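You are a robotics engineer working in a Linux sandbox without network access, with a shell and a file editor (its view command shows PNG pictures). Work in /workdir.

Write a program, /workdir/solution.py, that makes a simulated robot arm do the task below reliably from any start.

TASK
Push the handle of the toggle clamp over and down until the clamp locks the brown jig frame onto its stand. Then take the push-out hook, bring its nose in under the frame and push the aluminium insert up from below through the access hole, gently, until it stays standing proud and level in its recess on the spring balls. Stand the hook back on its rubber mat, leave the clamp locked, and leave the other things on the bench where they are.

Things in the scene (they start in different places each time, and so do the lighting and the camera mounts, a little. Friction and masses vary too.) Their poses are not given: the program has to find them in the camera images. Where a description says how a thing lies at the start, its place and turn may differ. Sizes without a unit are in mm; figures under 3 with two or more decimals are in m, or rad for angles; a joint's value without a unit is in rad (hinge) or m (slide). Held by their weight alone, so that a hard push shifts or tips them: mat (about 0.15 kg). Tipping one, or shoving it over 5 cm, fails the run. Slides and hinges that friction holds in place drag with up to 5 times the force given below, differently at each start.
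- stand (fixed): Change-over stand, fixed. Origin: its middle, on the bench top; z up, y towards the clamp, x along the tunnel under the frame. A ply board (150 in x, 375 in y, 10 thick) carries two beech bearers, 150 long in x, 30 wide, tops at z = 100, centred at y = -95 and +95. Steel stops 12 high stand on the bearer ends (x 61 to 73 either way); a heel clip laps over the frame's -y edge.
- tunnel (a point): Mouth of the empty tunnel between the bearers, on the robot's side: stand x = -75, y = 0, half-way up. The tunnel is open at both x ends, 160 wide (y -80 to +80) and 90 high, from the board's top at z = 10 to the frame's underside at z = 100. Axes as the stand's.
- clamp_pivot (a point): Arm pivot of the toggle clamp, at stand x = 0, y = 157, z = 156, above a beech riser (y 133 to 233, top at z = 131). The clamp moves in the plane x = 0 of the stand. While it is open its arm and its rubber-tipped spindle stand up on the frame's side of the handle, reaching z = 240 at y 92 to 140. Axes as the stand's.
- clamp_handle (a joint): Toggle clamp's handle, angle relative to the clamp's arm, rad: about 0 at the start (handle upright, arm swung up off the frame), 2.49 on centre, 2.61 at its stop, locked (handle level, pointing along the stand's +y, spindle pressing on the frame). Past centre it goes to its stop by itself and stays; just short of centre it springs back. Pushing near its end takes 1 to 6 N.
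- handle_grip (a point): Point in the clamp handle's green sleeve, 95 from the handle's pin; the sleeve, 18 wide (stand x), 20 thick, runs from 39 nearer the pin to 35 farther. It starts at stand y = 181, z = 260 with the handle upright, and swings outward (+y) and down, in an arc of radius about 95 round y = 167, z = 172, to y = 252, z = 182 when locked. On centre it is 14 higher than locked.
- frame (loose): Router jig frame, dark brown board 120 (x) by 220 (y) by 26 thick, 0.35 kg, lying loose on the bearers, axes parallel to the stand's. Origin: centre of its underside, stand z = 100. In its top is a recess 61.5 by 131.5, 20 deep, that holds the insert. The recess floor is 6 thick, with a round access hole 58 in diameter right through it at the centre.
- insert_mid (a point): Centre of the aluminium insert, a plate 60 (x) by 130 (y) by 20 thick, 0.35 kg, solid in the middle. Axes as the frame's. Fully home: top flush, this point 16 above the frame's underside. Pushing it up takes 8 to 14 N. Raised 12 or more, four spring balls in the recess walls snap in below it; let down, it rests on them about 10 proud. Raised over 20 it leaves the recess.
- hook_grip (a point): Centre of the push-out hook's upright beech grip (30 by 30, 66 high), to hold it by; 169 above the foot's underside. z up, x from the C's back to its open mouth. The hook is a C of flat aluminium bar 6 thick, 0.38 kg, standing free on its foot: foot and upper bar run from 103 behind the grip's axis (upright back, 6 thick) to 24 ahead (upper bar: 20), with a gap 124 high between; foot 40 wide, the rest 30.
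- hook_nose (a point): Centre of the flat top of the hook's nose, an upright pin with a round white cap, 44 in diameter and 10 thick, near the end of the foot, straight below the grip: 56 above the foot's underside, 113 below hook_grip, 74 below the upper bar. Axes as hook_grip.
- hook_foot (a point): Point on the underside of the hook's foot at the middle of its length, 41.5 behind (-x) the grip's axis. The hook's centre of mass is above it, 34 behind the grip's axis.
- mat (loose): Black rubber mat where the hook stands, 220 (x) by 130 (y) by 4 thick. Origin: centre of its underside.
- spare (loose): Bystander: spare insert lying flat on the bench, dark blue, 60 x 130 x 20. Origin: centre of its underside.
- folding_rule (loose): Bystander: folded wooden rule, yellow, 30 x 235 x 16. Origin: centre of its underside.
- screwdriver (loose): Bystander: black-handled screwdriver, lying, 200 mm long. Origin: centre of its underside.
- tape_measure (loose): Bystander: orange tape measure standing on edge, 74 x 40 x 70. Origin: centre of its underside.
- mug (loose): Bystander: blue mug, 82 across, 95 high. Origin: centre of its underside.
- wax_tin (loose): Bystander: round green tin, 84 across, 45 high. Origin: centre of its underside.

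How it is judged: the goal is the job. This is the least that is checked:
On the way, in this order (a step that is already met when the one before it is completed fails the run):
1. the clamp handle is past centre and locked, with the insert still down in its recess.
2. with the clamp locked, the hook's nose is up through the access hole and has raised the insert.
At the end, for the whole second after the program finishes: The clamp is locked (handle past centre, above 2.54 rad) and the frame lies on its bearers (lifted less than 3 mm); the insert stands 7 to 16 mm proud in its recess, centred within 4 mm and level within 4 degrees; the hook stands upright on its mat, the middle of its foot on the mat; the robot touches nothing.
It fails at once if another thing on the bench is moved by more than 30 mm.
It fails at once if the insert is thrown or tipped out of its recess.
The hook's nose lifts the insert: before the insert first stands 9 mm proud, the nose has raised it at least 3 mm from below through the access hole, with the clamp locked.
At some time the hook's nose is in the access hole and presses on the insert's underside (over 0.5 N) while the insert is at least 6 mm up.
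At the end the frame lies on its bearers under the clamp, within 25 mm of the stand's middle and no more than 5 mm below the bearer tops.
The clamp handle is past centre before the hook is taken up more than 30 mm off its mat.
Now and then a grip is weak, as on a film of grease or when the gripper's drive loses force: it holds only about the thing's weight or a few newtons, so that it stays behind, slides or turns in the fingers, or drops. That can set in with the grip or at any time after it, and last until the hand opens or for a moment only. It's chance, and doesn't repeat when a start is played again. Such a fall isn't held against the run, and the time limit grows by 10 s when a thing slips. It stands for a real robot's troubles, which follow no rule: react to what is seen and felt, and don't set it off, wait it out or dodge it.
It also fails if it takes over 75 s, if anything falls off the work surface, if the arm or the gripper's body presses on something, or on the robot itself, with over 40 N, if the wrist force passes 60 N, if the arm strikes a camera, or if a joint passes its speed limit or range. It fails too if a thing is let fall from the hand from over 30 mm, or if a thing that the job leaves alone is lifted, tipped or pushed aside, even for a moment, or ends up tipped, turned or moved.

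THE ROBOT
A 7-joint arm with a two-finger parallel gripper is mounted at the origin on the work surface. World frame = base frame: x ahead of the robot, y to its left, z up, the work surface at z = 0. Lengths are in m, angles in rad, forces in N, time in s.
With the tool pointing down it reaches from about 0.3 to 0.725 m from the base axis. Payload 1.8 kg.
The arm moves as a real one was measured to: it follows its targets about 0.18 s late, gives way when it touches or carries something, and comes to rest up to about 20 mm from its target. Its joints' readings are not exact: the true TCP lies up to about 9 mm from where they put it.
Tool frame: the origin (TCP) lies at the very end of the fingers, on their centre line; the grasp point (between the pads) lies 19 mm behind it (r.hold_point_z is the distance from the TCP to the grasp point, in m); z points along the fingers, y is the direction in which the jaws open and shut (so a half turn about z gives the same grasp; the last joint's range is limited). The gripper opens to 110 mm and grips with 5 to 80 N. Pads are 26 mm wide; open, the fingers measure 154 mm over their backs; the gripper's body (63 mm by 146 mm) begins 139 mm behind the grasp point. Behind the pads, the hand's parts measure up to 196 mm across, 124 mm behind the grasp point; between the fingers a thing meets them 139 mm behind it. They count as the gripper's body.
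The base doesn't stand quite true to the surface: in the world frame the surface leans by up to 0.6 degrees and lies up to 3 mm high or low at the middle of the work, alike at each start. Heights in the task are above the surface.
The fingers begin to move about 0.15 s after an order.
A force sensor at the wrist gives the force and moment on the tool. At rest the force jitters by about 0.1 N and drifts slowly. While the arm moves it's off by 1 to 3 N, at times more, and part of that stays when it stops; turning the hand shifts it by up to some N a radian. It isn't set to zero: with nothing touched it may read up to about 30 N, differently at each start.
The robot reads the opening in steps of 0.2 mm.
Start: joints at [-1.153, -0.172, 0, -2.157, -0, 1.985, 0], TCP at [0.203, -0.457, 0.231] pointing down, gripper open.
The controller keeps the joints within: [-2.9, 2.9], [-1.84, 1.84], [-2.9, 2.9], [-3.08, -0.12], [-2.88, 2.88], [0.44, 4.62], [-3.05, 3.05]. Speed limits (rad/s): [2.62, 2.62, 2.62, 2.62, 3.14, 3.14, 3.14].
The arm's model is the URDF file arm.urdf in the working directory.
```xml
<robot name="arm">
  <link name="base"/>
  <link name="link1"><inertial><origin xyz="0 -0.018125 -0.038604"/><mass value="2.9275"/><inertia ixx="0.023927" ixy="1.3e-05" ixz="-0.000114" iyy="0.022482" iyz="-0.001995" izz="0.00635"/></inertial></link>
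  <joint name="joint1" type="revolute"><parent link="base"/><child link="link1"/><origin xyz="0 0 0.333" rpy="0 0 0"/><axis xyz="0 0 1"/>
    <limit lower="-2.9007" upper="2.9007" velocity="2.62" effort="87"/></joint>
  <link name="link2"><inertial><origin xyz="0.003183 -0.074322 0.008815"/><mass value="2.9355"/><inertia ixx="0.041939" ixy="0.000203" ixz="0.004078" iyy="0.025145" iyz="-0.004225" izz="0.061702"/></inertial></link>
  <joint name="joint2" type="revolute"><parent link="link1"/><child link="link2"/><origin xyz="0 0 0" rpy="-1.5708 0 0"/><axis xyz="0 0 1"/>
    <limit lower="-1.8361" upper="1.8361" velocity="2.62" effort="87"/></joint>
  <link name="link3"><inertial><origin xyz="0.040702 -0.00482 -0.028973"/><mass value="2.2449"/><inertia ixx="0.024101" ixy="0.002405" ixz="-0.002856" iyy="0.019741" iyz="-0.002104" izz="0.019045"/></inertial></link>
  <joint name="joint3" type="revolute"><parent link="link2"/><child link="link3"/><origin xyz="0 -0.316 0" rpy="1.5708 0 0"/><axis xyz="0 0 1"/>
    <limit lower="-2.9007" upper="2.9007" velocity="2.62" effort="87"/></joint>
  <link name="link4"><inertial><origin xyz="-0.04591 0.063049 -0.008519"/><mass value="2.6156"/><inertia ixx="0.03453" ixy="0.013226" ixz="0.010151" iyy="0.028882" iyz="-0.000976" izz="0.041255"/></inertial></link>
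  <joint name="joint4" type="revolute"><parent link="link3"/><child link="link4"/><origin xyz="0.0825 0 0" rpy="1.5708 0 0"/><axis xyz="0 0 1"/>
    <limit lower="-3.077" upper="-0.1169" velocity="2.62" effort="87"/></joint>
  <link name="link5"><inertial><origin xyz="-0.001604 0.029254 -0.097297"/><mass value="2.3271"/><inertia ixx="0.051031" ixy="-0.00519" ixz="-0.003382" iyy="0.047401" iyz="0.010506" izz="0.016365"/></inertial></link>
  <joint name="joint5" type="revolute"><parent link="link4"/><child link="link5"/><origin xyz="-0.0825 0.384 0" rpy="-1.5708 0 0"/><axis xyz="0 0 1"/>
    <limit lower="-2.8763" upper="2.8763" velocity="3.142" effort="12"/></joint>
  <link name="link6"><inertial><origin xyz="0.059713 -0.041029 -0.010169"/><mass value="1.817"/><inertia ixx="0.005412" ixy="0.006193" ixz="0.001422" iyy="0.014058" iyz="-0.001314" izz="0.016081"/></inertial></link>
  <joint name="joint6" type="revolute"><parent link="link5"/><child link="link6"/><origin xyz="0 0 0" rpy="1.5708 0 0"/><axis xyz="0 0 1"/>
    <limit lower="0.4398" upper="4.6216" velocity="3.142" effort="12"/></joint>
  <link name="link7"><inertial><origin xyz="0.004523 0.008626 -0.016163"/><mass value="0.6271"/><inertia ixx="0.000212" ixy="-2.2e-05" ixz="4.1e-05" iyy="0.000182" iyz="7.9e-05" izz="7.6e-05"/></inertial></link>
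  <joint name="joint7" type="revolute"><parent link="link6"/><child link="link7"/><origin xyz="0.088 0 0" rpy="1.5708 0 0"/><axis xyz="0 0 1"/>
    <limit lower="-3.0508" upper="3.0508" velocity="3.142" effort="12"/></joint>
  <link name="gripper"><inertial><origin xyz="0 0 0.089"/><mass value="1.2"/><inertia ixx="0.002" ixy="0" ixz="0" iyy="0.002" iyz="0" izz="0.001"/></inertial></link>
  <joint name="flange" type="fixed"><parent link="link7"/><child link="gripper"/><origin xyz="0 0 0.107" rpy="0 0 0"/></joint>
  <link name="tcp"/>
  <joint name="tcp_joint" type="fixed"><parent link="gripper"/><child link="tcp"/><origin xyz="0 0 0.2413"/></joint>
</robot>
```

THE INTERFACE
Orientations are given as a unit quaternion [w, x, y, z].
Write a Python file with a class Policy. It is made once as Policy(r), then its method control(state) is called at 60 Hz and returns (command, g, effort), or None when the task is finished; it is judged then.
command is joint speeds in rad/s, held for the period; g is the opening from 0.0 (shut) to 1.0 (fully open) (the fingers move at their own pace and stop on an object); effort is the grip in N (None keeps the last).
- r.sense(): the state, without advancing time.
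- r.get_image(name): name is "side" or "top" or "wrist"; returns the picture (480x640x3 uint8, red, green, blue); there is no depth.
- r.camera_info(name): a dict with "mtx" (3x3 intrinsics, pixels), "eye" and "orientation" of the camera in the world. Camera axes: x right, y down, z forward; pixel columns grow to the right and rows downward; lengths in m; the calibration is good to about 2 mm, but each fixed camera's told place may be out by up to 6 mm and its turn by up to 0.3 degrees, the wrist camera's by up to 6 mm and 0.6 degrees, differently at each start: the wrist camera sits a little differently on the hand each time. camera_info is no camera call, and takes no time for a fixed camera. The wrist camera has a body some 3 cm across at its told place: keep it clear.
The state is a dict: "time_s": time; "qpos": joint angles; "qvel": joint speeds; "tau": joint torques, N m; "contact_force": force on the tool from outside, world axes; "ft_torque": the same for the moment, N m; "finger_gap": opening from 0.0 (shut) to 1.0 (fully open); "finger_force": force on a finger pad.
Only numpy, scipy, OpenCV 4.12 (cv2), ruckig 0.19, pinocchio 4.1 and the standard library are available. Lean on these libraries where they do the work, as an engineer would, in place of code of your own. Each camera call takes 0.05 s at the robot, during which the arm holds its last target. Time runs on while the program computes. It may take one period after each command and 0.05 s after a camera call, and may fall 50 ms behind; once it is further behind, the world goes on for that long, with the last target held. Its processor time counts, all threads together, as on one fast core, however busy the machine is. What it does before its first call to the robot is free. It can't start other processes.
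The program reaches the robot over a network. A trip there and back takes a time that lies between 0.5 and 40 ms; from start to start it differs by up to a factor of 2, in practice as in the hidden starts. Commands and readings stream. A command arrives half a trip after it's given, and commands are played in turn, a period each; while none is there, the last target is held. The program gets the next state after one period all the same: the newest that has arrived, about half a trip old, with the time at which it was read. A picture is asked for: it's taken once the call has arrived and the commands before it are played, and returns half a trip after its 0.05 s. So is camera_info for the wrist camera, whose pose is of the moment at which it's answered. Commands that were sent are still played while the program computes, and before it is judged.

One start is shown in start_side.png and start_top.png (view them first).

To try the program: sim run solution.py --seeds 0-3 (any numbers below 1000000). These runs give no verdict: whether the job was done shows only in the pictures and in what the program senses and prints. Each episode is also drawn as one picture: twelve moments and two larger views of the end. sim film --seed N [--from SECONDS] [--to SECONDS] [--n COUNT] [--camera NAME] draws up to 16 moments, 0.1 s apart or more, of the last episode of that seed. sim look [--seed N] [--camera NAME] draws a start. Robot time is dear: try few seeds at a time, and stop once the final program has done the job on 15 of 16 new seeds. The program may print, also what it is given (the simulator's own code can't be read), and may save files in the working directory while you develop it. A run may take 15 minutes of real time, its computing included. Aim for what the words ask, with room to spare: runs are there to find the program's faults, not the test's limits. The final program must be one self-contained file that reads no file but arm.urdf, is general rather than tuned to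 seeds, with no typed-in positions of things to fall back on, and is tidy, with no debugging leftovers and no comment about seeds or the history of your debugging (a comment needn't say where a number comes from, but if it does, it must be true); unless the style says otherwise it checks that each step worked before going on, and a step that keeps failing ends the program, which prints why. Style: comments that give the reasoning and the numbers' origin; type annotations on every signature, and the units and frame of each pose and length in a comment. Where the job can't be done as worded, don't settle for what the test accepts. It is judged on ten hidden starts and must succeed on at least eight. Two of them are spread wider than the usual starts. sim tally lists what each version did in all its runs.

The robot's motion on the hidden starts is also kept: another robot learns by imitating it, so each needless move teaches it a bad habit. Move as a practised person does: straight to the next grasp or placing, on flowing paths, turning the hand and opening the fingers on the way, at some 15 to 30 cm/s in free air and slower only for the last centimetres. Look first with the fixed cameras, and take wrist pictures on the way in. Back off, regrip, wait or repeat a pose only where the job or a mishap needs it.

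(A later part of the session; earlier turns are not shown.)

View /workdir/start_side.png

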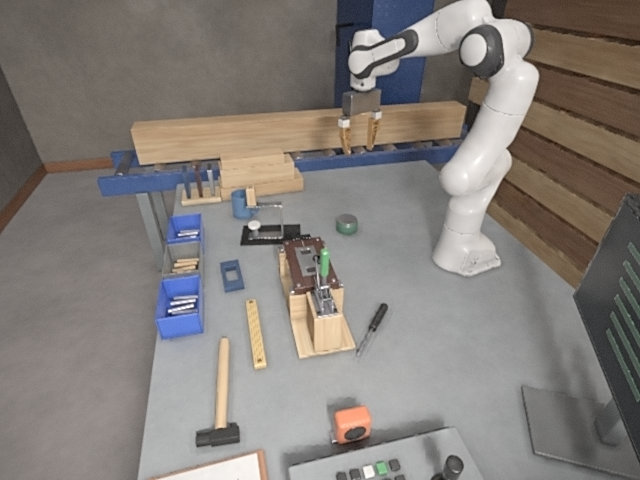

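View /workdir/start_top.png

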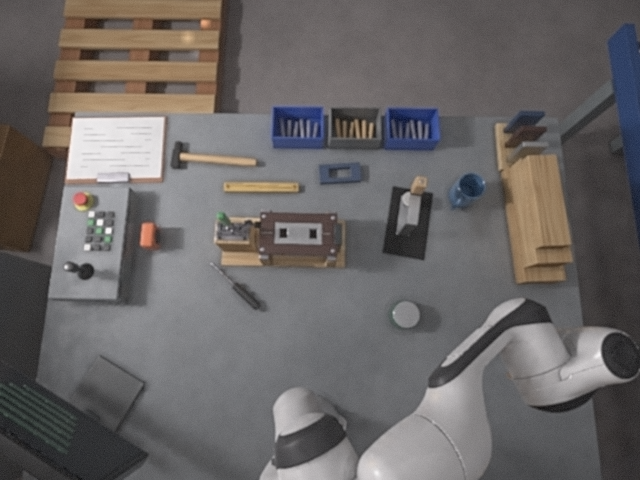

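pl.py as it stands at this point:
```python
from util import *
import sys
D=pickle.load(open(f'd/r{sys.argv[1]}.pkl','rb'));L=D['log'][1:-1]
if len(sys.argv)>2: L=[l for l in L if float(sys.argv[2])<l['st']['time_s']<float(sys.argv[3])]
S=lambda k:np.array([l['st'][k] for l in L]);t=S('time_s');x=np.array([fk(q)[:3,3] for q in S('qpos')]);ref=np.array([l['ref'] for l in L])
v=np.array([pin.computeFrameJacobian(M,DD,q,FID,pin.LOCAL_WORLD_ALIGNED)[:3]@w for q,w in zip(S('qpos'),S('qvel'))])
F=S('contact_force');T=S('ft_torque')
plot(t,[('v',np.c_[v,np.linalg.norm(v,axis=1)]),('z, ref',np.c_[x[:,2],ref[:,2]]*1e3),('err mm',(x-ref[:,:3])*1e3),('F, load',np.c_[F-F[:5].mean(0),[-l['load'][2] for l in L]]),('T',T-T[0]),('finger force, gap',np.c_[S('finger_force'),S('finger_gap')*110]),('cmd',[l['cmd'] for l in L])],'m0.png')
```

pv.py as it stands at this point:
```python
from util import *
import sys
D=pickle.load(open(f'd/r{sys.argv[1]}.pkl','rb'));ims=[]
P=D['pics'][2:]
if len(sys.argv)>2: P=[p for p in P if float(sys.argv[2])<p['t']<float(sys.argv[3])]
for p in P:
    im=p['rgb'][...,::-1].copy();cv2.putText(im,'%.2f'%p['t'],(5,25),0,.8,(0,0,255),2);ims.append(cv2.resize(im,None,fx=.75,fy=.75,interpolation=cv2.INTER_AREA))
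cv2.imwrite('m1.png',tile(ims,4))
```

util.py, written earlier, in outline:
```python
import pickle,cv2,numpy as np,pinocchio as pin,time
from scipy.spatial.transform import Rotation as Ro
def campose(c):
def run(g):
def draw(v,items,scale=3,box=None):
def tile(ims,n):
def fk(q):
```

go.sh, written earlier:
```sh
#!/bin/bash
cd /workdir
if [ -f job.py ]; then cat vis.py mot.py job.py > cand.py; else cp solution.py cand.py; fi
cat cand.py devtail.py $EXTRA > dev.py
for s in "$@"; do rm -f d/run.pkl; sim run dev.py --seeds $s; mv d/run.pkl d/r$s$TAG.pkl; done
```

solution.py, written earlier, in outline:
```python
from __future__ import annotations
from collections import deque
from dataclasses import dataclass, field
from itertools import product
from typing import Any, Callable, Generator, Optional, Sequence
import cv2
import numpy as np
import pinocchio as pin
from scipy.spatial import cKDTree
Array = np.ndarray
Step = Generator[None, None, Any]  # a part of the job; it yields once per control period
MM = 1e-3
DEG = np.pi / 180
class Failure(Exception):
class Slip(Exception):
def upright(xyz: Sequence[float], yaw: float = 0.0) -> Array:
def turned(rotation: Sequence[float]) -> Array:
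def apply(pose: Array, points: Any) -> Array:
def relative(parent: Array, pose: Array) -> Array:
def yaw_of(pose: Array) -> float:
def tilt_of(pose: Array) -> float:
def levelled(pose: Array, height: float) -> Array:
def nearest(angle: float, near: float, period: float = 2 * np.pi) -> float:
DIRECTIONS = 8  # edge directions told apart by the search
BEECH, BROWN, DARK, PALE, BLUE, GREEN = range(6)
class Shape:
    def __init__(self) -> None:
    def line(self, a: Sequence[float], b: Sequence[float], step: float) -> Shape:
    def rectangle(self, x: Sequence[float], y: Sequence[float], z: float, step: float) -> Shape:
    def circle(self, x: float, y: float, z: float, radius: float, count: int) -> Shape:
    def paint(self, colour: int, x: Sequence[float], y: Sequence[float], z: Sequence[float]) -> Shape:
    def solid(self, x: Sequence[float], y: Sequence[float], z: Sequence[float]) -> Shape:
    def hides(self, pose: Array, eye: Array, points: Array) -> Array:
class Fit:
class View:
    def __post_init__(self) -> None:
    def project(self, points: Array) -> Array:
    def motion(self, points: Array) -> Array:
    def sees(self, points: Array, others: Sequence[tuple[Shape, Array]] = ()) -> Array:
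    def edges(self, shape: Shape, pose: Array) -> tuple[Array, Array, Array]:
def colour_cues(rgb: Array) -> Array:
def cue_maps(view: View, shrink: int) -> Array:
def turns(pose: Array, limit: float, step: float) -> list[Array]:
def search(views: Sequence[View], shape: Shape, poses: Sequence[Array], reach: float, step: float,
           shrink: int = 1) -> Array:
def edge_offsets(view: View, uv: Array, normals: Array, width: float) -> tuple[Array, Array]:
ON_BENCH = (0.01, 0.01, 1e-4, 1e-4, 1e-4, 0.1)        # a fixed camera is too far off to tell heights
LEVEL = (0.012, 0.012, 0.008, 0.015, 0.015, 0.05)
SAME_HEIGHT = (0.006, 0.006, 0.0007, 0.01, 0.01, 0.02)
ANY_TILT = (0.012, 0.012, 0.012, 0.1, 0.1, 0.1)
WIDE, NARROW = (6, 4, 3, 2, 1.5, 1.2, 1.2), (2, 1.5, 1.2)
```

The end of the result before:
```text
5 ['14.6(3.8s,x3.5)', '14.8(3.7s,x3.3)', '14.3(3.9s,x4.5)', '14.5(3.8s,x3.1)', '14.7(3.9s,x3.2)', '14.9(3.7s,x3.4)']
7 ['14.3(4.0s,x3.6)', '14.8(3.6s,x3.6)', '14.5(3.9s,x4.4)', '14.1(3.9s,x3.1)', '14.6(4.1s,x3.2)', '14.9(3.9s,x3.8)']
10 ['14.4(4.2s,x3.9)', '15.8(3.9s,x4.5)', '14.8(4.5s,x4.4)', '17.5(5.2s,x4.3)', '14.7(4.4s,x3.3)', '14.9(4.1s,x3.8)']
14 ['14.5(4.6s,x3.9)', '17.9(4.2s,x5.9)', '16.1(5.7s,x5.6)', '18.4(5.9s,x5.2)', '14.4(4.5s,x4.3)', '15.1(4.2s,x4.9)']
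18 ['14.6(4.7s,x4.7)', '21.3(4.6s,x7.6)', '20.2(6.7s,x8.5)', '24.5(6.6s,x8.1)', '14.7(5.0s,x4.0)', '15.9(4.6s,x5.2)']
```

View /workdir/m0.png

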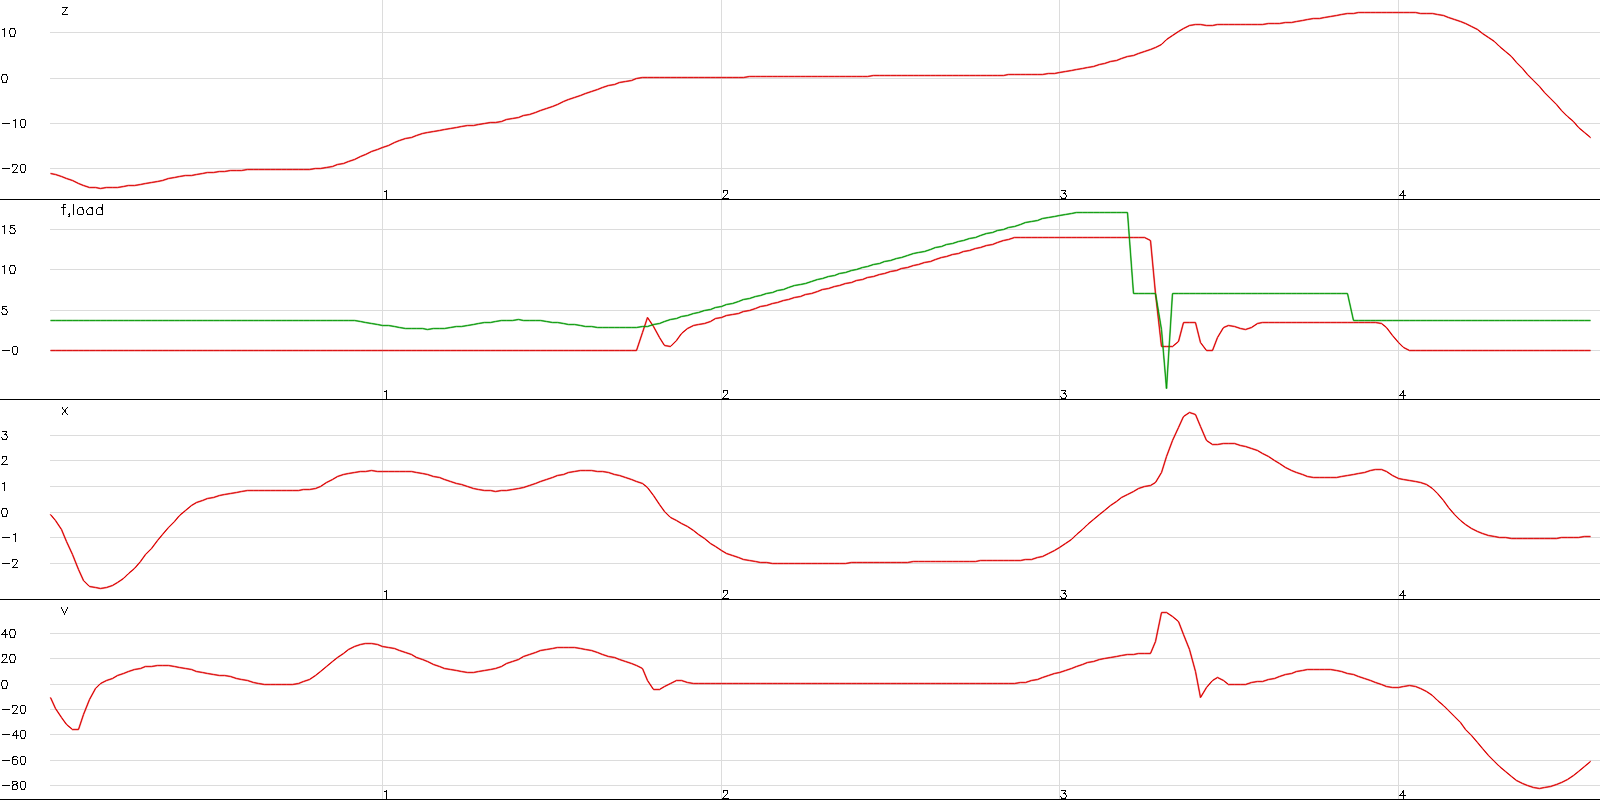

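```bash
cd /workdir; ./go.sh 3 4 18; python3 pl.py 4
```

View /workdir/m0.png

```text
seed 3: ran (23.62 s, 0.68 s of it while the program computed)
  peaks (forces smoothed over 0.04 s; joint_speed as a share of its limit): {'wrist_N': 9.96, 'joint_speed': 0.35}
  printed:
    Done: the clamp is locked, the insert stands proud, the hook is on its mat.
    {'sleeve': -2.1, 'moved': 1.7, 'bow': [(-45.0, 0.0), (-30.0, 0.0)], 'push': ['t 13.8 touch 104.7 top 14.7 F 6.7 lat 3.3'], 'proud,tilt': [(9.4, 0.4)]} min sup (0.73, 'HOOK')
seed 3 drawn, picture: /workdir/pics/film_33_3.png
1 run
seed 4: ran (25.23 s, 0.62 s of it while the program computed)
  peaks (forces smoothed over 0.04 s; joint_speed as a share of its limit): {'wrist_N': 8.14, 'joint_speed': 0.55}
  printed:
    Done: the clamp is locked, the insert stands proud, the hook is on its mat.
    {'sleeve': -3.1, 'moved': 3.7, 'bow': [(-90.0, 0.0), (-105.0, 0.0)], 'push': ['t 15.1 touch 102.0 top 14.3 F 4.2 lat 3.3'], 'proud,tilt': [(7.4, 0.3)]} min sup (0.0, 'JIG')
seed 4 drawn, picture: /workdir/pics/film_34_4.png
1 run
seed 18: ran (24.26 s, 0.65 s of it while the program computed)
  peaks (forces smoothed over 0.04 s; joint_speed as a share of its limit): {'wrist_N': 8.94, 'joint_speed': 0.54}
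  printed:
    Done: the clamp is locked, the insert stands proud, the hook is on its mat.
    {'sleeve': 0.7, 'moved': 2.0, 'bow': [(-120.0, -90.0), None], 'push': ['t 14.2 touch 101.6 top 15.3 F 4.9 lat 3.5'], 'proud,tilt': [(7.2, 0.1)]} min sup (0.66, 'HOOK')
seed 18 drawn, picture: /workdir/pics/film_35_18.png
1 run
```

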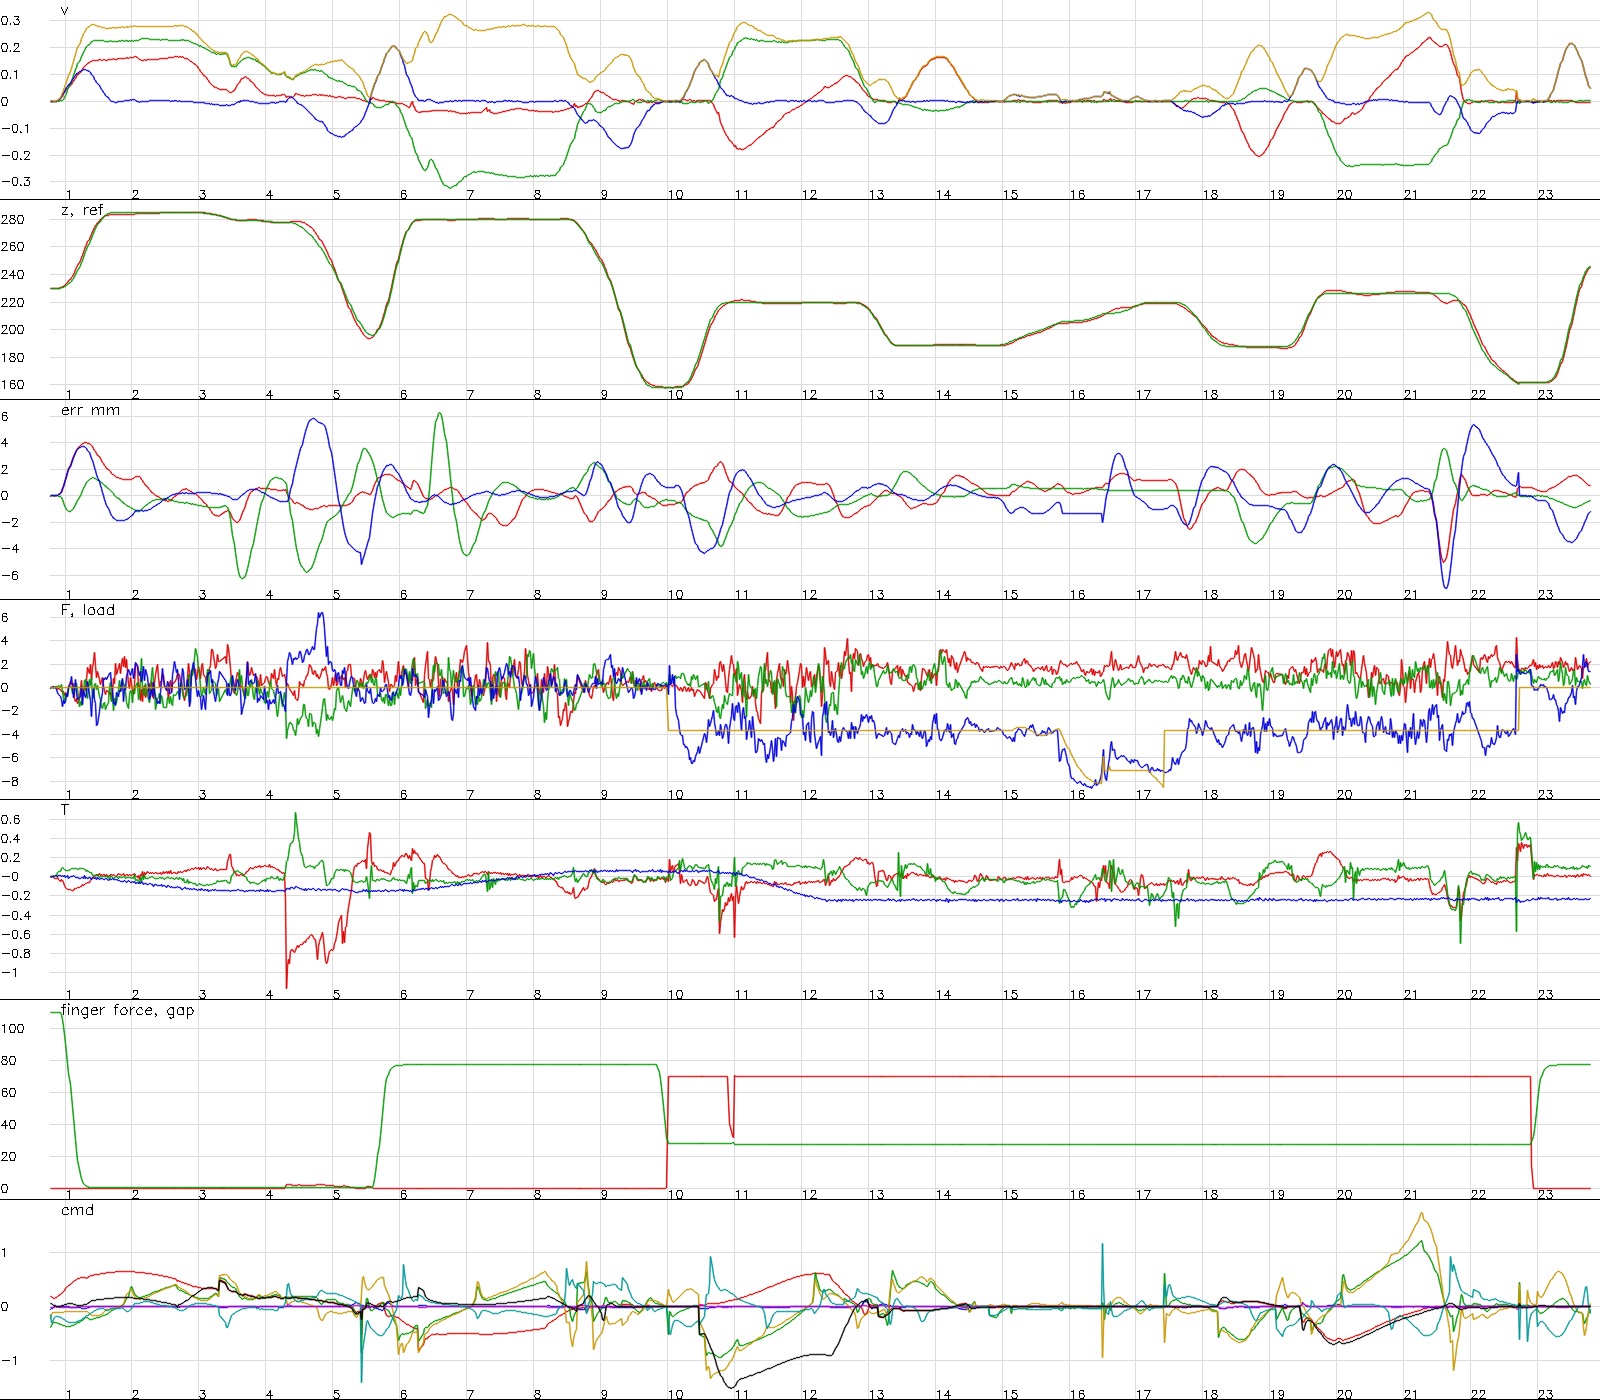

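```bash
cd /workdir; cat > ln.py <<'E'
import pickle,sys
for s in sys.argv[1:]: print(s);print('\n'.join(pickle.load(open(f'd/r{s}.pkl','rb'))['lines']))
E
python3 ln.py 4 18; python3 pv.py 4; python3 - <<'E'
import pickle
for l in pickle.load(open('/workdir/d/r4.pkl','rb'))['log']:
    if 10.85<l['st']['time_s']<11.1: print(l['st']['time_s'],l['st']['finger_force'],l['st']['finger_gap']*110,l['st']['contact_force'])
E
```

View /workdir/m1.png

```text
4
0.12 JIG [516.6   2.9 126. ] -12.4 tilt 0.0 sup 0.95
0.12 MAT [ 536.1 -396.    -0. ] -4.7 tilt 0.0 sup 0.8
0.12 HOOK [ 494.6 -420.5   60. ] 180.0 tilt 0.0 sup 0.89
0.12 JIG [524.4  -1.6 126. ] -12.4 tilt 0.0 sup 0.88
0.12 fingers [1.5 0.2 4.5] -0.3 tilt 0.3 sup 0.94
3.38 JIG [527.4  -4.4 129.8] -12.6 tilt 0.2 sup 0.88
8.72 HOOK [ 501.2 -431.    66.6] 178.3 tilt 1.2 sup 0.85
8.72 MAT [ 543.3 -407.9    4.9] -4.9 tilt 0.1 sup 1.0
9.39 HOOK [ 502.  -430.4   66.8] 178.3 tilt 1.1 sup 0.86
10.53 HOOK [ 504.2 -430.6   85.4] 178.1 tilt 1.4 sup 0.88
13.22 HOOK [421.2  21.5 107.5] -12.6 tilt 1.7 sup 0.85
13.22 JIG [528.4  -4.2 133.1] -12.0 tilt 0.2 sup 0.88
14.42 HOOK [520.4  -2.1  93.5] -11.9 tilt 1.9 sup 0.81
14.42 JIG [528.4  -4.2 133.1] -12.0 tilt 0.0 sup 0.0
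14.88 JIG [528.3  -4.6 132.9] -12.0 tilt 0.2 sup 0.58
18.20 HOOK [528.7  -4.3  99.5] -12.1 tilt 1.6 sup 0.79
19.17 HOOK [430.2  15.   89.5] -11.5 tilt 1.6 sup 0.82
19.17 FRAME [528.6  -4.  133.1] -11.7 tilt 0.2 sup 0.79
22.12 HOOK [ 585.2 -410.8  106.4] -5.3 tilt 1.7 sup 0.9
23.86 HOOK [ 584.6 -411.    65. ] -5.1 tilt 0.5 sup 0.84
18
0.12 JIG [508.1 -38.1 126. ] -12.1 tilt 0.0 sup 0.86
0.12 MAT [ 585.4 -309.    -0. ] -16.6 tilt 0.0 sup 0.93
0.12 HOOK [ 550.4 -308.2   60. ] 158.2 tilt 0.0 sup 0.87
0.12 JIG [507.7 -32.9 126. ] -12.1 tilt 0.0 sup 0.84
0.12 fingers [-4.7  0.7 -3.4] 0.2 tilt 0.2 sup 0.91
3.19 JIG [513.9 -46.4 132.5] -12.4 tilt 0.4 sup 0.78
8.03 HOOK [ 552.2 -321.5   64.8] 157.1 tilt 1.4 sup 0.85
8.03 MAT [ 588.6 -324.5    4.8] -17.0 tilt 0.2 sup 0.96
8.68 HOOK [ 552.5 -319.5   64.8] 157.3 tilt 1.4 sup 0.83
9.83 HOOK [ 553.5 -318.3   88.7] 157.2 tilt 1.3 sup 0.86
12.75 HOOK [406.2 -24.2 111.2] -12.7 tilt 1.1 sup 0.66
12.75 JIG [514.  -46.3 132.7] -11.8 tilt 0.4 sup 0.77
13.94 HOOK [504.2 -42.7  91.8] -11.6 tilt 1.9 sup 0.79
13.94 JIG [513.3 -46.  132.6] -12.0 tilt 0.1 sup 0.73
17.49 HOOK [513.1 -45.8  98.4] -12.0 tilt 2.0 sup 0.85
18.46 HOOK [416.9 -27.2  91.9] -12.7 tilt 1.3 sup 0.66
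18.46 FRAME [512.9 -45.9 132.5] -12.0 tilt 0.1 sup 0.69
21.22 HOOK [ 626.7 -334.7  123.4] -16.8 tilt 1.6 sup 0.85
22.89 HOOK [ 629.2 -335.3   65.7] -16.9 tilt 1.9 sup 0.85
10.8667 69.99837326517536 27.758823529411767 [-14.91009775  -2.47335608  -7.82049138]
10.8833 69.99813428615425 27.758823529411767 [-15.7495571   -2.57509834  -7.78599073]
10.9 69.9980790807831 27.758823529411767 [-15.85512216  -2.69644561  -8.22075427]
10.9167 54.28526482643065 27.594570135746608 [-14.67245936  -2.11970649  -9.40689752]
10.9333 40.5714132158253 27.92307692307692 [-13.88319505  -1.7585719   -8.14175878]
10.95 35.11359930038452 28.087330316742083 [-12.67802809  -1.93570826  -7.08215158]
10.9667 32.75278866291046 28.251583710407235 [-13.37895148  -1.95173987  -6.01820571]
10.9833 31.63941979408264 28.415837104072395 [-13.43324552  -0.08244425  -7.18543092]
11.0 70.06647675208114 27.26606334841629 [-14.5881321   -0.29480268  -7.45682888]
11.0167 69.99579427098979 27.26606334841629 [-14.26289902  -0.57963406  -6.34029607]
11.0333 69.99256540033457 27.26606334841629 [-13.80113521  -0.88048295  -6.15679141]
11.05 69.99227115013127 27.26606334841629 [-16.10853806   0.95489131  -6.78150556]
11.0667 69.99215081598777 27.26606334841629 [-15.61393433   0.61851722  -5.93761492]
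11.0833 69.99205816591711 27.26606334841629 [-15.16869527  -0.60572128  -6.25952989]
```

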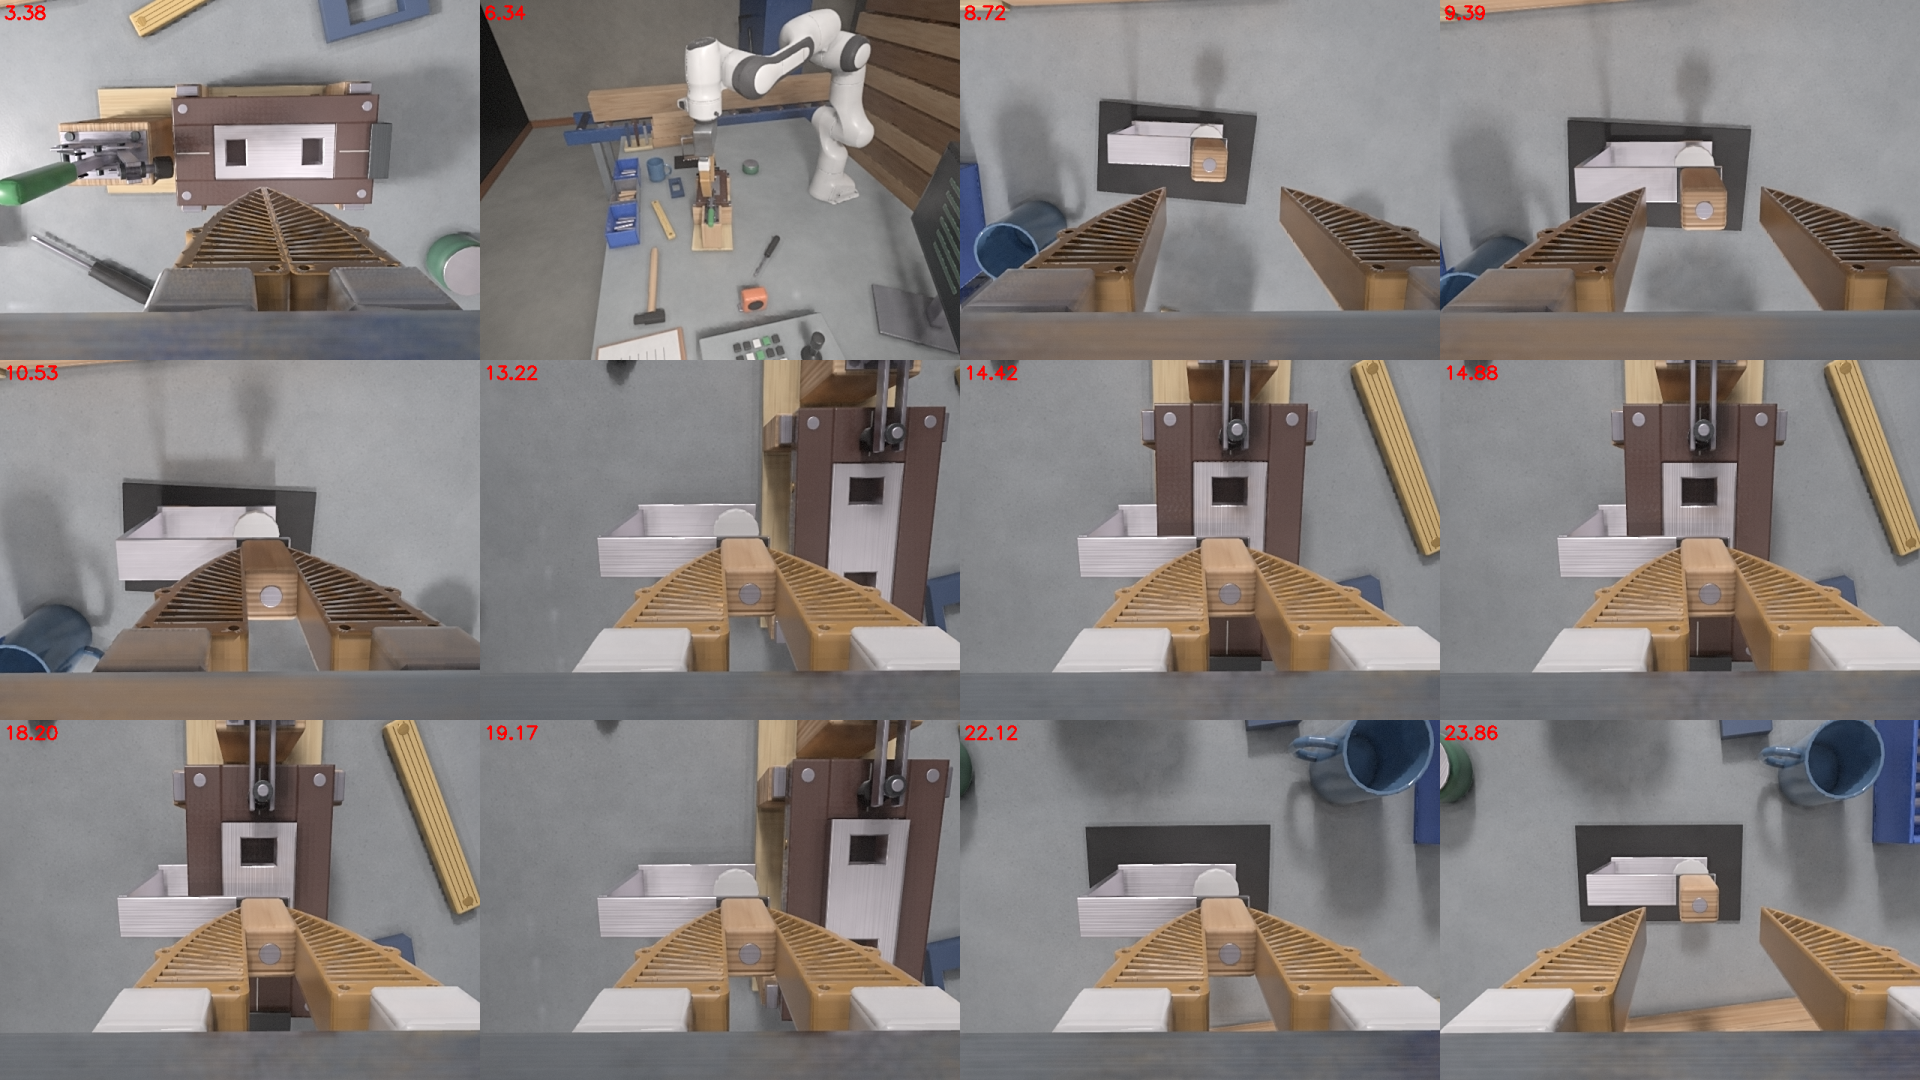

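```bash
cd /workdir; cat > a13.py <<'E'
from util import *; from solution import *
import solution as S
for sd,tz in((3,104.7),(4,102.0),(18,101.6),(1,106.1),(2,106.4),(5,102.7)):
    D=pickle.load(open(f'd/r{sd}.pkl','rb'));P=D['pics']
    st=[l['stand'] for l in D['log'] if l['load'][2]>5][0];print(sd,'true top z ~',round(st[2,3]*1e3+126+tz-106,1))
    for p in P[2:]:
        if p['n']!='wrist':continue
        b=[(hand_shape(p['gap']*110),p['tool'])];n=np.zeros(3)
        if 'held' in p:
            H=p['tool']@p['held'];n=apply(np.linalg.inv(p['stand']),apply(H,[0,0,.056]));b.append((HOOK,H))
            if abs(n[1])>.05: continue
        elif p['t']>4: continue
        v=View(p['rgb'],p['K'],p['pose'],b);o=[]
        for sh in(JIG,FRAME):
            f=refine(v,sh,search([v],sh,turns(p['stand'],4,2),.03 if p['t']<4 else .012,.002,2),LEVEL);o+=[(apply(f.pose,[0,0,.126])*1e3).round(1),round(f.support,2)]
        i=insert_pose(v,f.pose)
        print('  ',round(p['t'],1),(n*1e3).round(),*o,'proud',round(apply(i,[0,0,.126])[2]*1e3-126,1))
E
python3 a13.py
```

```text
3 true top z ~ 128.3
   3.6 [0. 0. 0.] [601.    4.7 130.1] 0.92 [601.2   4.4 131.9] 0.78 proud -1.3
   12.3 [-110.   -1.  107.] [603.1   7.8 129.4] 0.97 [603.7   8.1 129.2] 0.93 proud -0.2
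   13.5 [-10.  -0.  86.] [602.5   7.7 131.9] 0.82 [602.6   7.5 131.9] 0.78 proud -1.7
   17.2 [-1.  0. 93.] [601.7   7.6 133. ] 0.64 [602.2   7.3 131.7] 0.79 proud 10.1
   18.2 [-100.    2.   84.] [602.7   8.8 134.5] 0.57 [602.8   8.5 130.1] 0.9 proud 9.3
4 true top z ~ 128.9
   3.4 [0. 0. 0.] [527.4  -4.4 129.8] 0.88 [527.5  -4.5 129.4] 0.84 proud 1.2
   13.2 [-110.   -0.  107.] [528.4  -4.2 133.1] 0.88 [527.9  -4.1 134.5] 0.81 proud -2.2
   14.4 [-9.  0. 86.] [528.5  -4.2 130.8] 0.86 [528.4  -4.7 131.3] 0.79 proud -2.9
   14.9 [ 1.  1. 85.] [528.8  -4.5 130.9] 0.76 [528.7  -4.6 131. ] 0.77 proud 15.5
   18.2 [ 0.  0. 92.] [528.6  -4.8 131.4] 0.81 [528.7  -4.7 131.1] 0.76 proud 3.9
   19.2 [-99.  -1.  84.] [529.9  -4.8 139. ] 0.69 [528.   -4.1 134.3] 0.79 proud 7.3
18 true top z ~ 128.2
   3.2 [0. 0. 0.] [513.9 -46.4 132.5] 0.78 [514.  -46.1 129.9] 0.79 proud 5.5
   12.8 [-110.   -1.  106.] [514.6 -46.5 128.8] 0.96 [514.7 -46.2 129.3] 0.93 proud -1.0
   13.9 [-10.   0.  86.] [514.5 -46.2 128.3] 0.9 [513.4 -46.1 132.1] 0.76 proud -4.1
   17.5 [ 0.  0. 92.] [513.  -46.3 131.7] 0.72 [514.2 -46.3 127.7] 0.88 proud 8.6
   18.5 [-99.  -1.  84.] [513.4 -46.1 138.7] 0.68 [513.6 -45.6 130.1] 0.94 proud 8.9
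1 true top z ~ 128.5
   3.3 [0. 0. 0.] [625.9 -57.2 127.8] 0.94 [626.  -58.  126.7] 0.81 proud 2.9
   14.7 [-124.   -1.  137.] [627.6 -56.7 128.4] 0.91 [628.  -56.2 127.8] 0.88 proud -0.6
   16.0 [-18.   0.  86.] [626.5 -56.3 129.9] 0.88 [625.4 -55.9 125.8] 0.77 proud 7.9
   19.4 [ -1.   0. 120.] [627.5 -58.1 128.4] 0.77 [626.4 -56.1 121.7] 0.8 proud 8.5
   20.3 [-0.  0. 89.] [626.4 -56.6 131.8] 0.68 [626.  -55.5 122.5] 0.79 proud 14.8
2 true top z ~ 129.1
   2.7 [0. 0. 0.] [ 518.  -132.9  132.4] 0.86 [ 518.1 -133.1  133. ] 0.74 proud -2.6
   13.3 [-126.   -1.  135.] [ 517.8 -134.2  128.6] 0.95 [ 515.8 -133.5  132.7] 0.81 proud -2.9
   14.7 [-17.  -0.  86.] [ 518.2 -132.7  130.6] 0.86 [ 518.2 -132.8  131.5] 0.76 proud -2.6
   18.1 [ -2.  -0. 120.] [ 517.2 -133.3  131.7] 0.63 [ 517.2 -133.5  131.7] 0.8 proud 8.6
   19.0 [-1.  0. 89.] [ 517.  -132.8  131.1] 0.68 [ 517.  -132.8  130.9] 0.79 proud 4.6
5 true top z ~ 128.0
   3.6 [0. 0. 0.] [555.9 107.1 129.6] 0.95 [555.9 107.2 128.4] 0.87 proud 1.5
   13.4 [-125.   -1.  135.] [557.  108.6 128.7] 0.99 [557.2 108.9 129.2] 0.93 proud -0.8
   14.8 [-18.   0.  86.] [555.9 108.6 131.3] 0.88 [555.9 108.4 131.4] 0.77 proud -2.0
   18.2 [ -1.  -0. 120.] [555.5 107.8 131. ] 0.75 [555.6 107.7 131.3] 0.78 proud 14.7
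   19.1 [-0. -0. 91.] [555.2 108.  131. ] 0.59 [555.3 108.2 131.2] 0.79 proud 8.2
```

```bash
cd /workdir; cat > a14.py <<'E'
from util import *; from solution import *
ims=[]
for sd,t in((4,13.2),(2,2.7),(18,3.2),(5,14.8)):
    D=pickle.load(open(f'd/r{sd}.pkl','rb'));p=min(D['pics'],key=lambda p:abs(p['t']-t))
    b=[(hand_shape(p['gap']*110),p['tool'])]
    if 'held' in p:b.append((HOOK,p['tool']@p['held']))
    v=View(p['rgb'],p['K'],p['pose'],b);g=search([v],JIG,turns(p['stand'],4,2),.03,.002,2)
    f=refine(v,JIG,g,LEVEL);c=v.project(v.edges(JIG,f.pose)[0]).mean(0).astype(int);c=np.clip(c,[140,120],[500,360])
    ims.append(draw(v,[(JIG,f.pose)],3,(c[0]-140,c[1]-120,c[0]+140,c[1]+120)))
cv2.imwrite('m0.png',tile(ims,2))
E
python3 a14.py
```

View /workdir/m0.png

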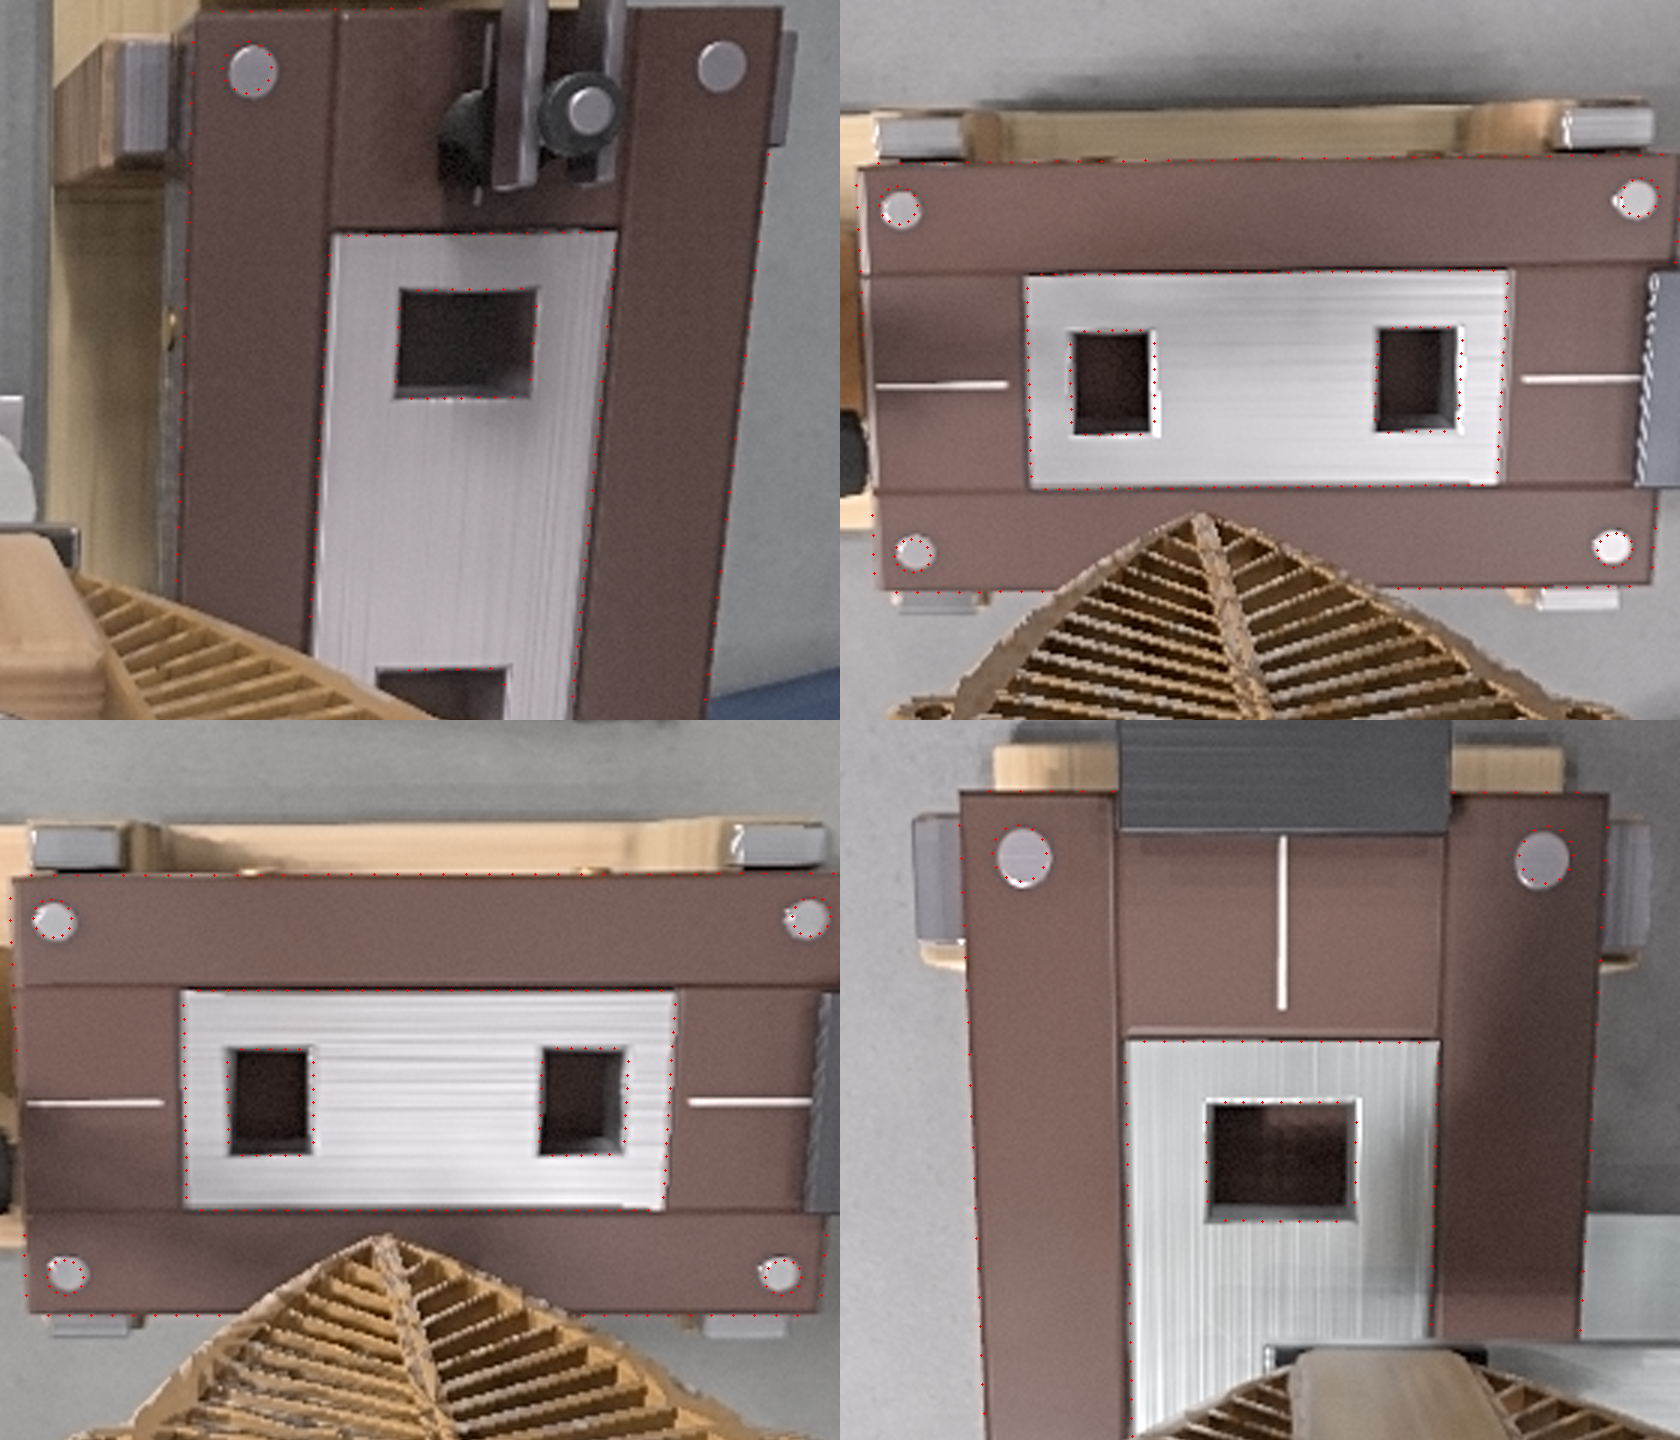

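```bash
cd /workdir; cat > a15.py <<'E'
from util import *; from solution import *
def fs(step,hw,n):
    shape = Shape().rectangle((-hw, hw), (-50-hw, 50+hw), 126, step)
    for x, y in product((-49, 49), (-99, 99)): shape.circle(x, y, 126.5, 5, n)
    shape.solids=FRAME.solids;shape.spots=FRAME.spots;shape.colours=FRAME.colours;return shape
C=[]
for sd,tz in((3,104.7),(4,102.0),(18,101.6),(1,106.1),(2,106.4),(5,102.7)):
    D=pickle.load(open(f'd/r{sd}.pkl','rb'));P=D['pics']
    st=[l['stand'] for l in D['log'] if l['load'][2]>5][0];z=st[2,3]*1e3+126+tz-106
    for p in P[2:]:
        if p['n']!='wrist':continue
        b=[(hand_shape(p['gap']*110),p['tool'])];k='first'
        if 'held' in p:
            H=p['tool']@p['held'];n=apply(np.linalg.inv(p['stand']),apply(H,[0,0,.056]));b.append((HOOK,H))
            if abs(n[1])>.05 or n[0]>-.05: continue
            k='mouth' if p['t']<16 else 'exit'
        elif p['t']>4: continue
        C.append((k,z,View(p['rgb'],p['K'],p['pose'],b),p['stand']))
for step,hw,n in((6,60,12),(6,60.5,12),(12,60,20),(12,60.5,20),(20,60.5,24)):
  for W in (WIDE,(4,3,2,1.5,1.2,1.2)):
    F=fs(step,hw,n);J=with_insert(fs(step,hw,n));o={}
    for k,z,v,g in C:
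        if k=='exit':
            g=g.copy();g[2,3]=z/1e3-.126;f=refine(v,F,search([v],F,turns(g,4,2),.008,.002,2),SAME_HEIGHT,W);e=apply(insert_pose(v,f.pose),[0,0,.126])[2]*1e3-126
        else: f=refine(v,J,search([v],J,turns(g,4,2),.03,.002,2),LEVEL,W);e=apply(f.pose,[0,0,.126])[2]*1e3-z
        o.setdefault(k,[]).append((round(float(e),1)));o['sup']=min(o.get('sup',1),round(f.support,2))
    print(step,hw,n,W[0],o)
E
python3 a15.py
```

```text
6 60 12 6 {'first': [1.8, 1.0, 4.3, -0.7, 3.3, 1.7], 'sup': 0.78, 'mouth': [1.1, 4.3, 0.6, -0.1, -0.5, 0.8], 'exit': [10.3, 9.2, 9.8]}
6 60 12 4 {'first': [1.7, 1.0, 4.1, -0.7, 3.1, 1.0], 'sup': 0.76, 'mouth': [1.1, 4.2, 0.6, -0.5, -0.5, 0.8], 'exit': [10.3, 8.9, 9.3]}
6 60.5 12 6 {'first': [0.7, -0.0, 1.5, -0.1, 0.4, 0.5], 'sup': 0.85, 'mouth': [2.5, 3.0, -1.0, -3.0, -0.2, 0.7], 'exit': [10.6, 9.8, 8.8]}
6 60.5 12 4 {'first': [0.7, -0.1, 1.4, -0.1, 0.4, 0.5], 'sup': 0.85, 'mouth': [2.5, 3.0, -1.0, -2.9, -0.1, 0.7], 'exit': [10.5, 9.8, 8.9]}
12 60 20 6 {'first': [-0.8, -1.5, -0.4, -0.7, -1.5, -0.7], 'sup': 0.85, 'mouth': [0.8, 0.4, 0.0, -1.3, -1.3, 0.4], 'exit': [10.3, 9.4, 9.3]}
12 60 20 4 {'first': [-0.8, -1.5, -0.4, -0.7, -1.6, -0.7], 'sup': 0.85, 'mouth': [0.8, 0.4, 0.0, -1.0, -1.3, 0.4], 'exit': [10.3, 9.4, 9.4]}
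12 60.5 20 6 {'first': [-0.2, -1.1, -0.0, -0.5, -1.1, -0.9], 'sup': 0.83, 'mouth': [1.7, 2.3, -0.9, -2.9, -1.1, 0.5], 'exit': [10.5, 9.6, 8.9]}
12 60.5 20 4 {'first': [-0.2, -1.1, -0.0, -0.5, -1.1, -0.9], 'sup': 0.83, 'mouth': [1.7, 2.3, -0.9, -2.9, -1.1, 0.5], 'exit': [10.5, 9.8, 8.8]}
20 60.5 24 6 {'first': [-0.8, -1.3, -0.5, -0.7, -1.3, -1.1], 'sup': 0.83, 'mouth': [1.3, 0.7, -1.0, -1.0, -1.4, 0.4], 'exit': [10.3, 9.6, 9.1]}
20 60.5 24 4 {'first': [-0.8, -1.3, -0.5, -0.7, -1.3, -1.1], 'sup': 0.83, 'mouth': [1.3, 0.7, -1.0, -1.0, -1.4, 0.4], 'exit': [10.3, 9.6, 8.9]}
```

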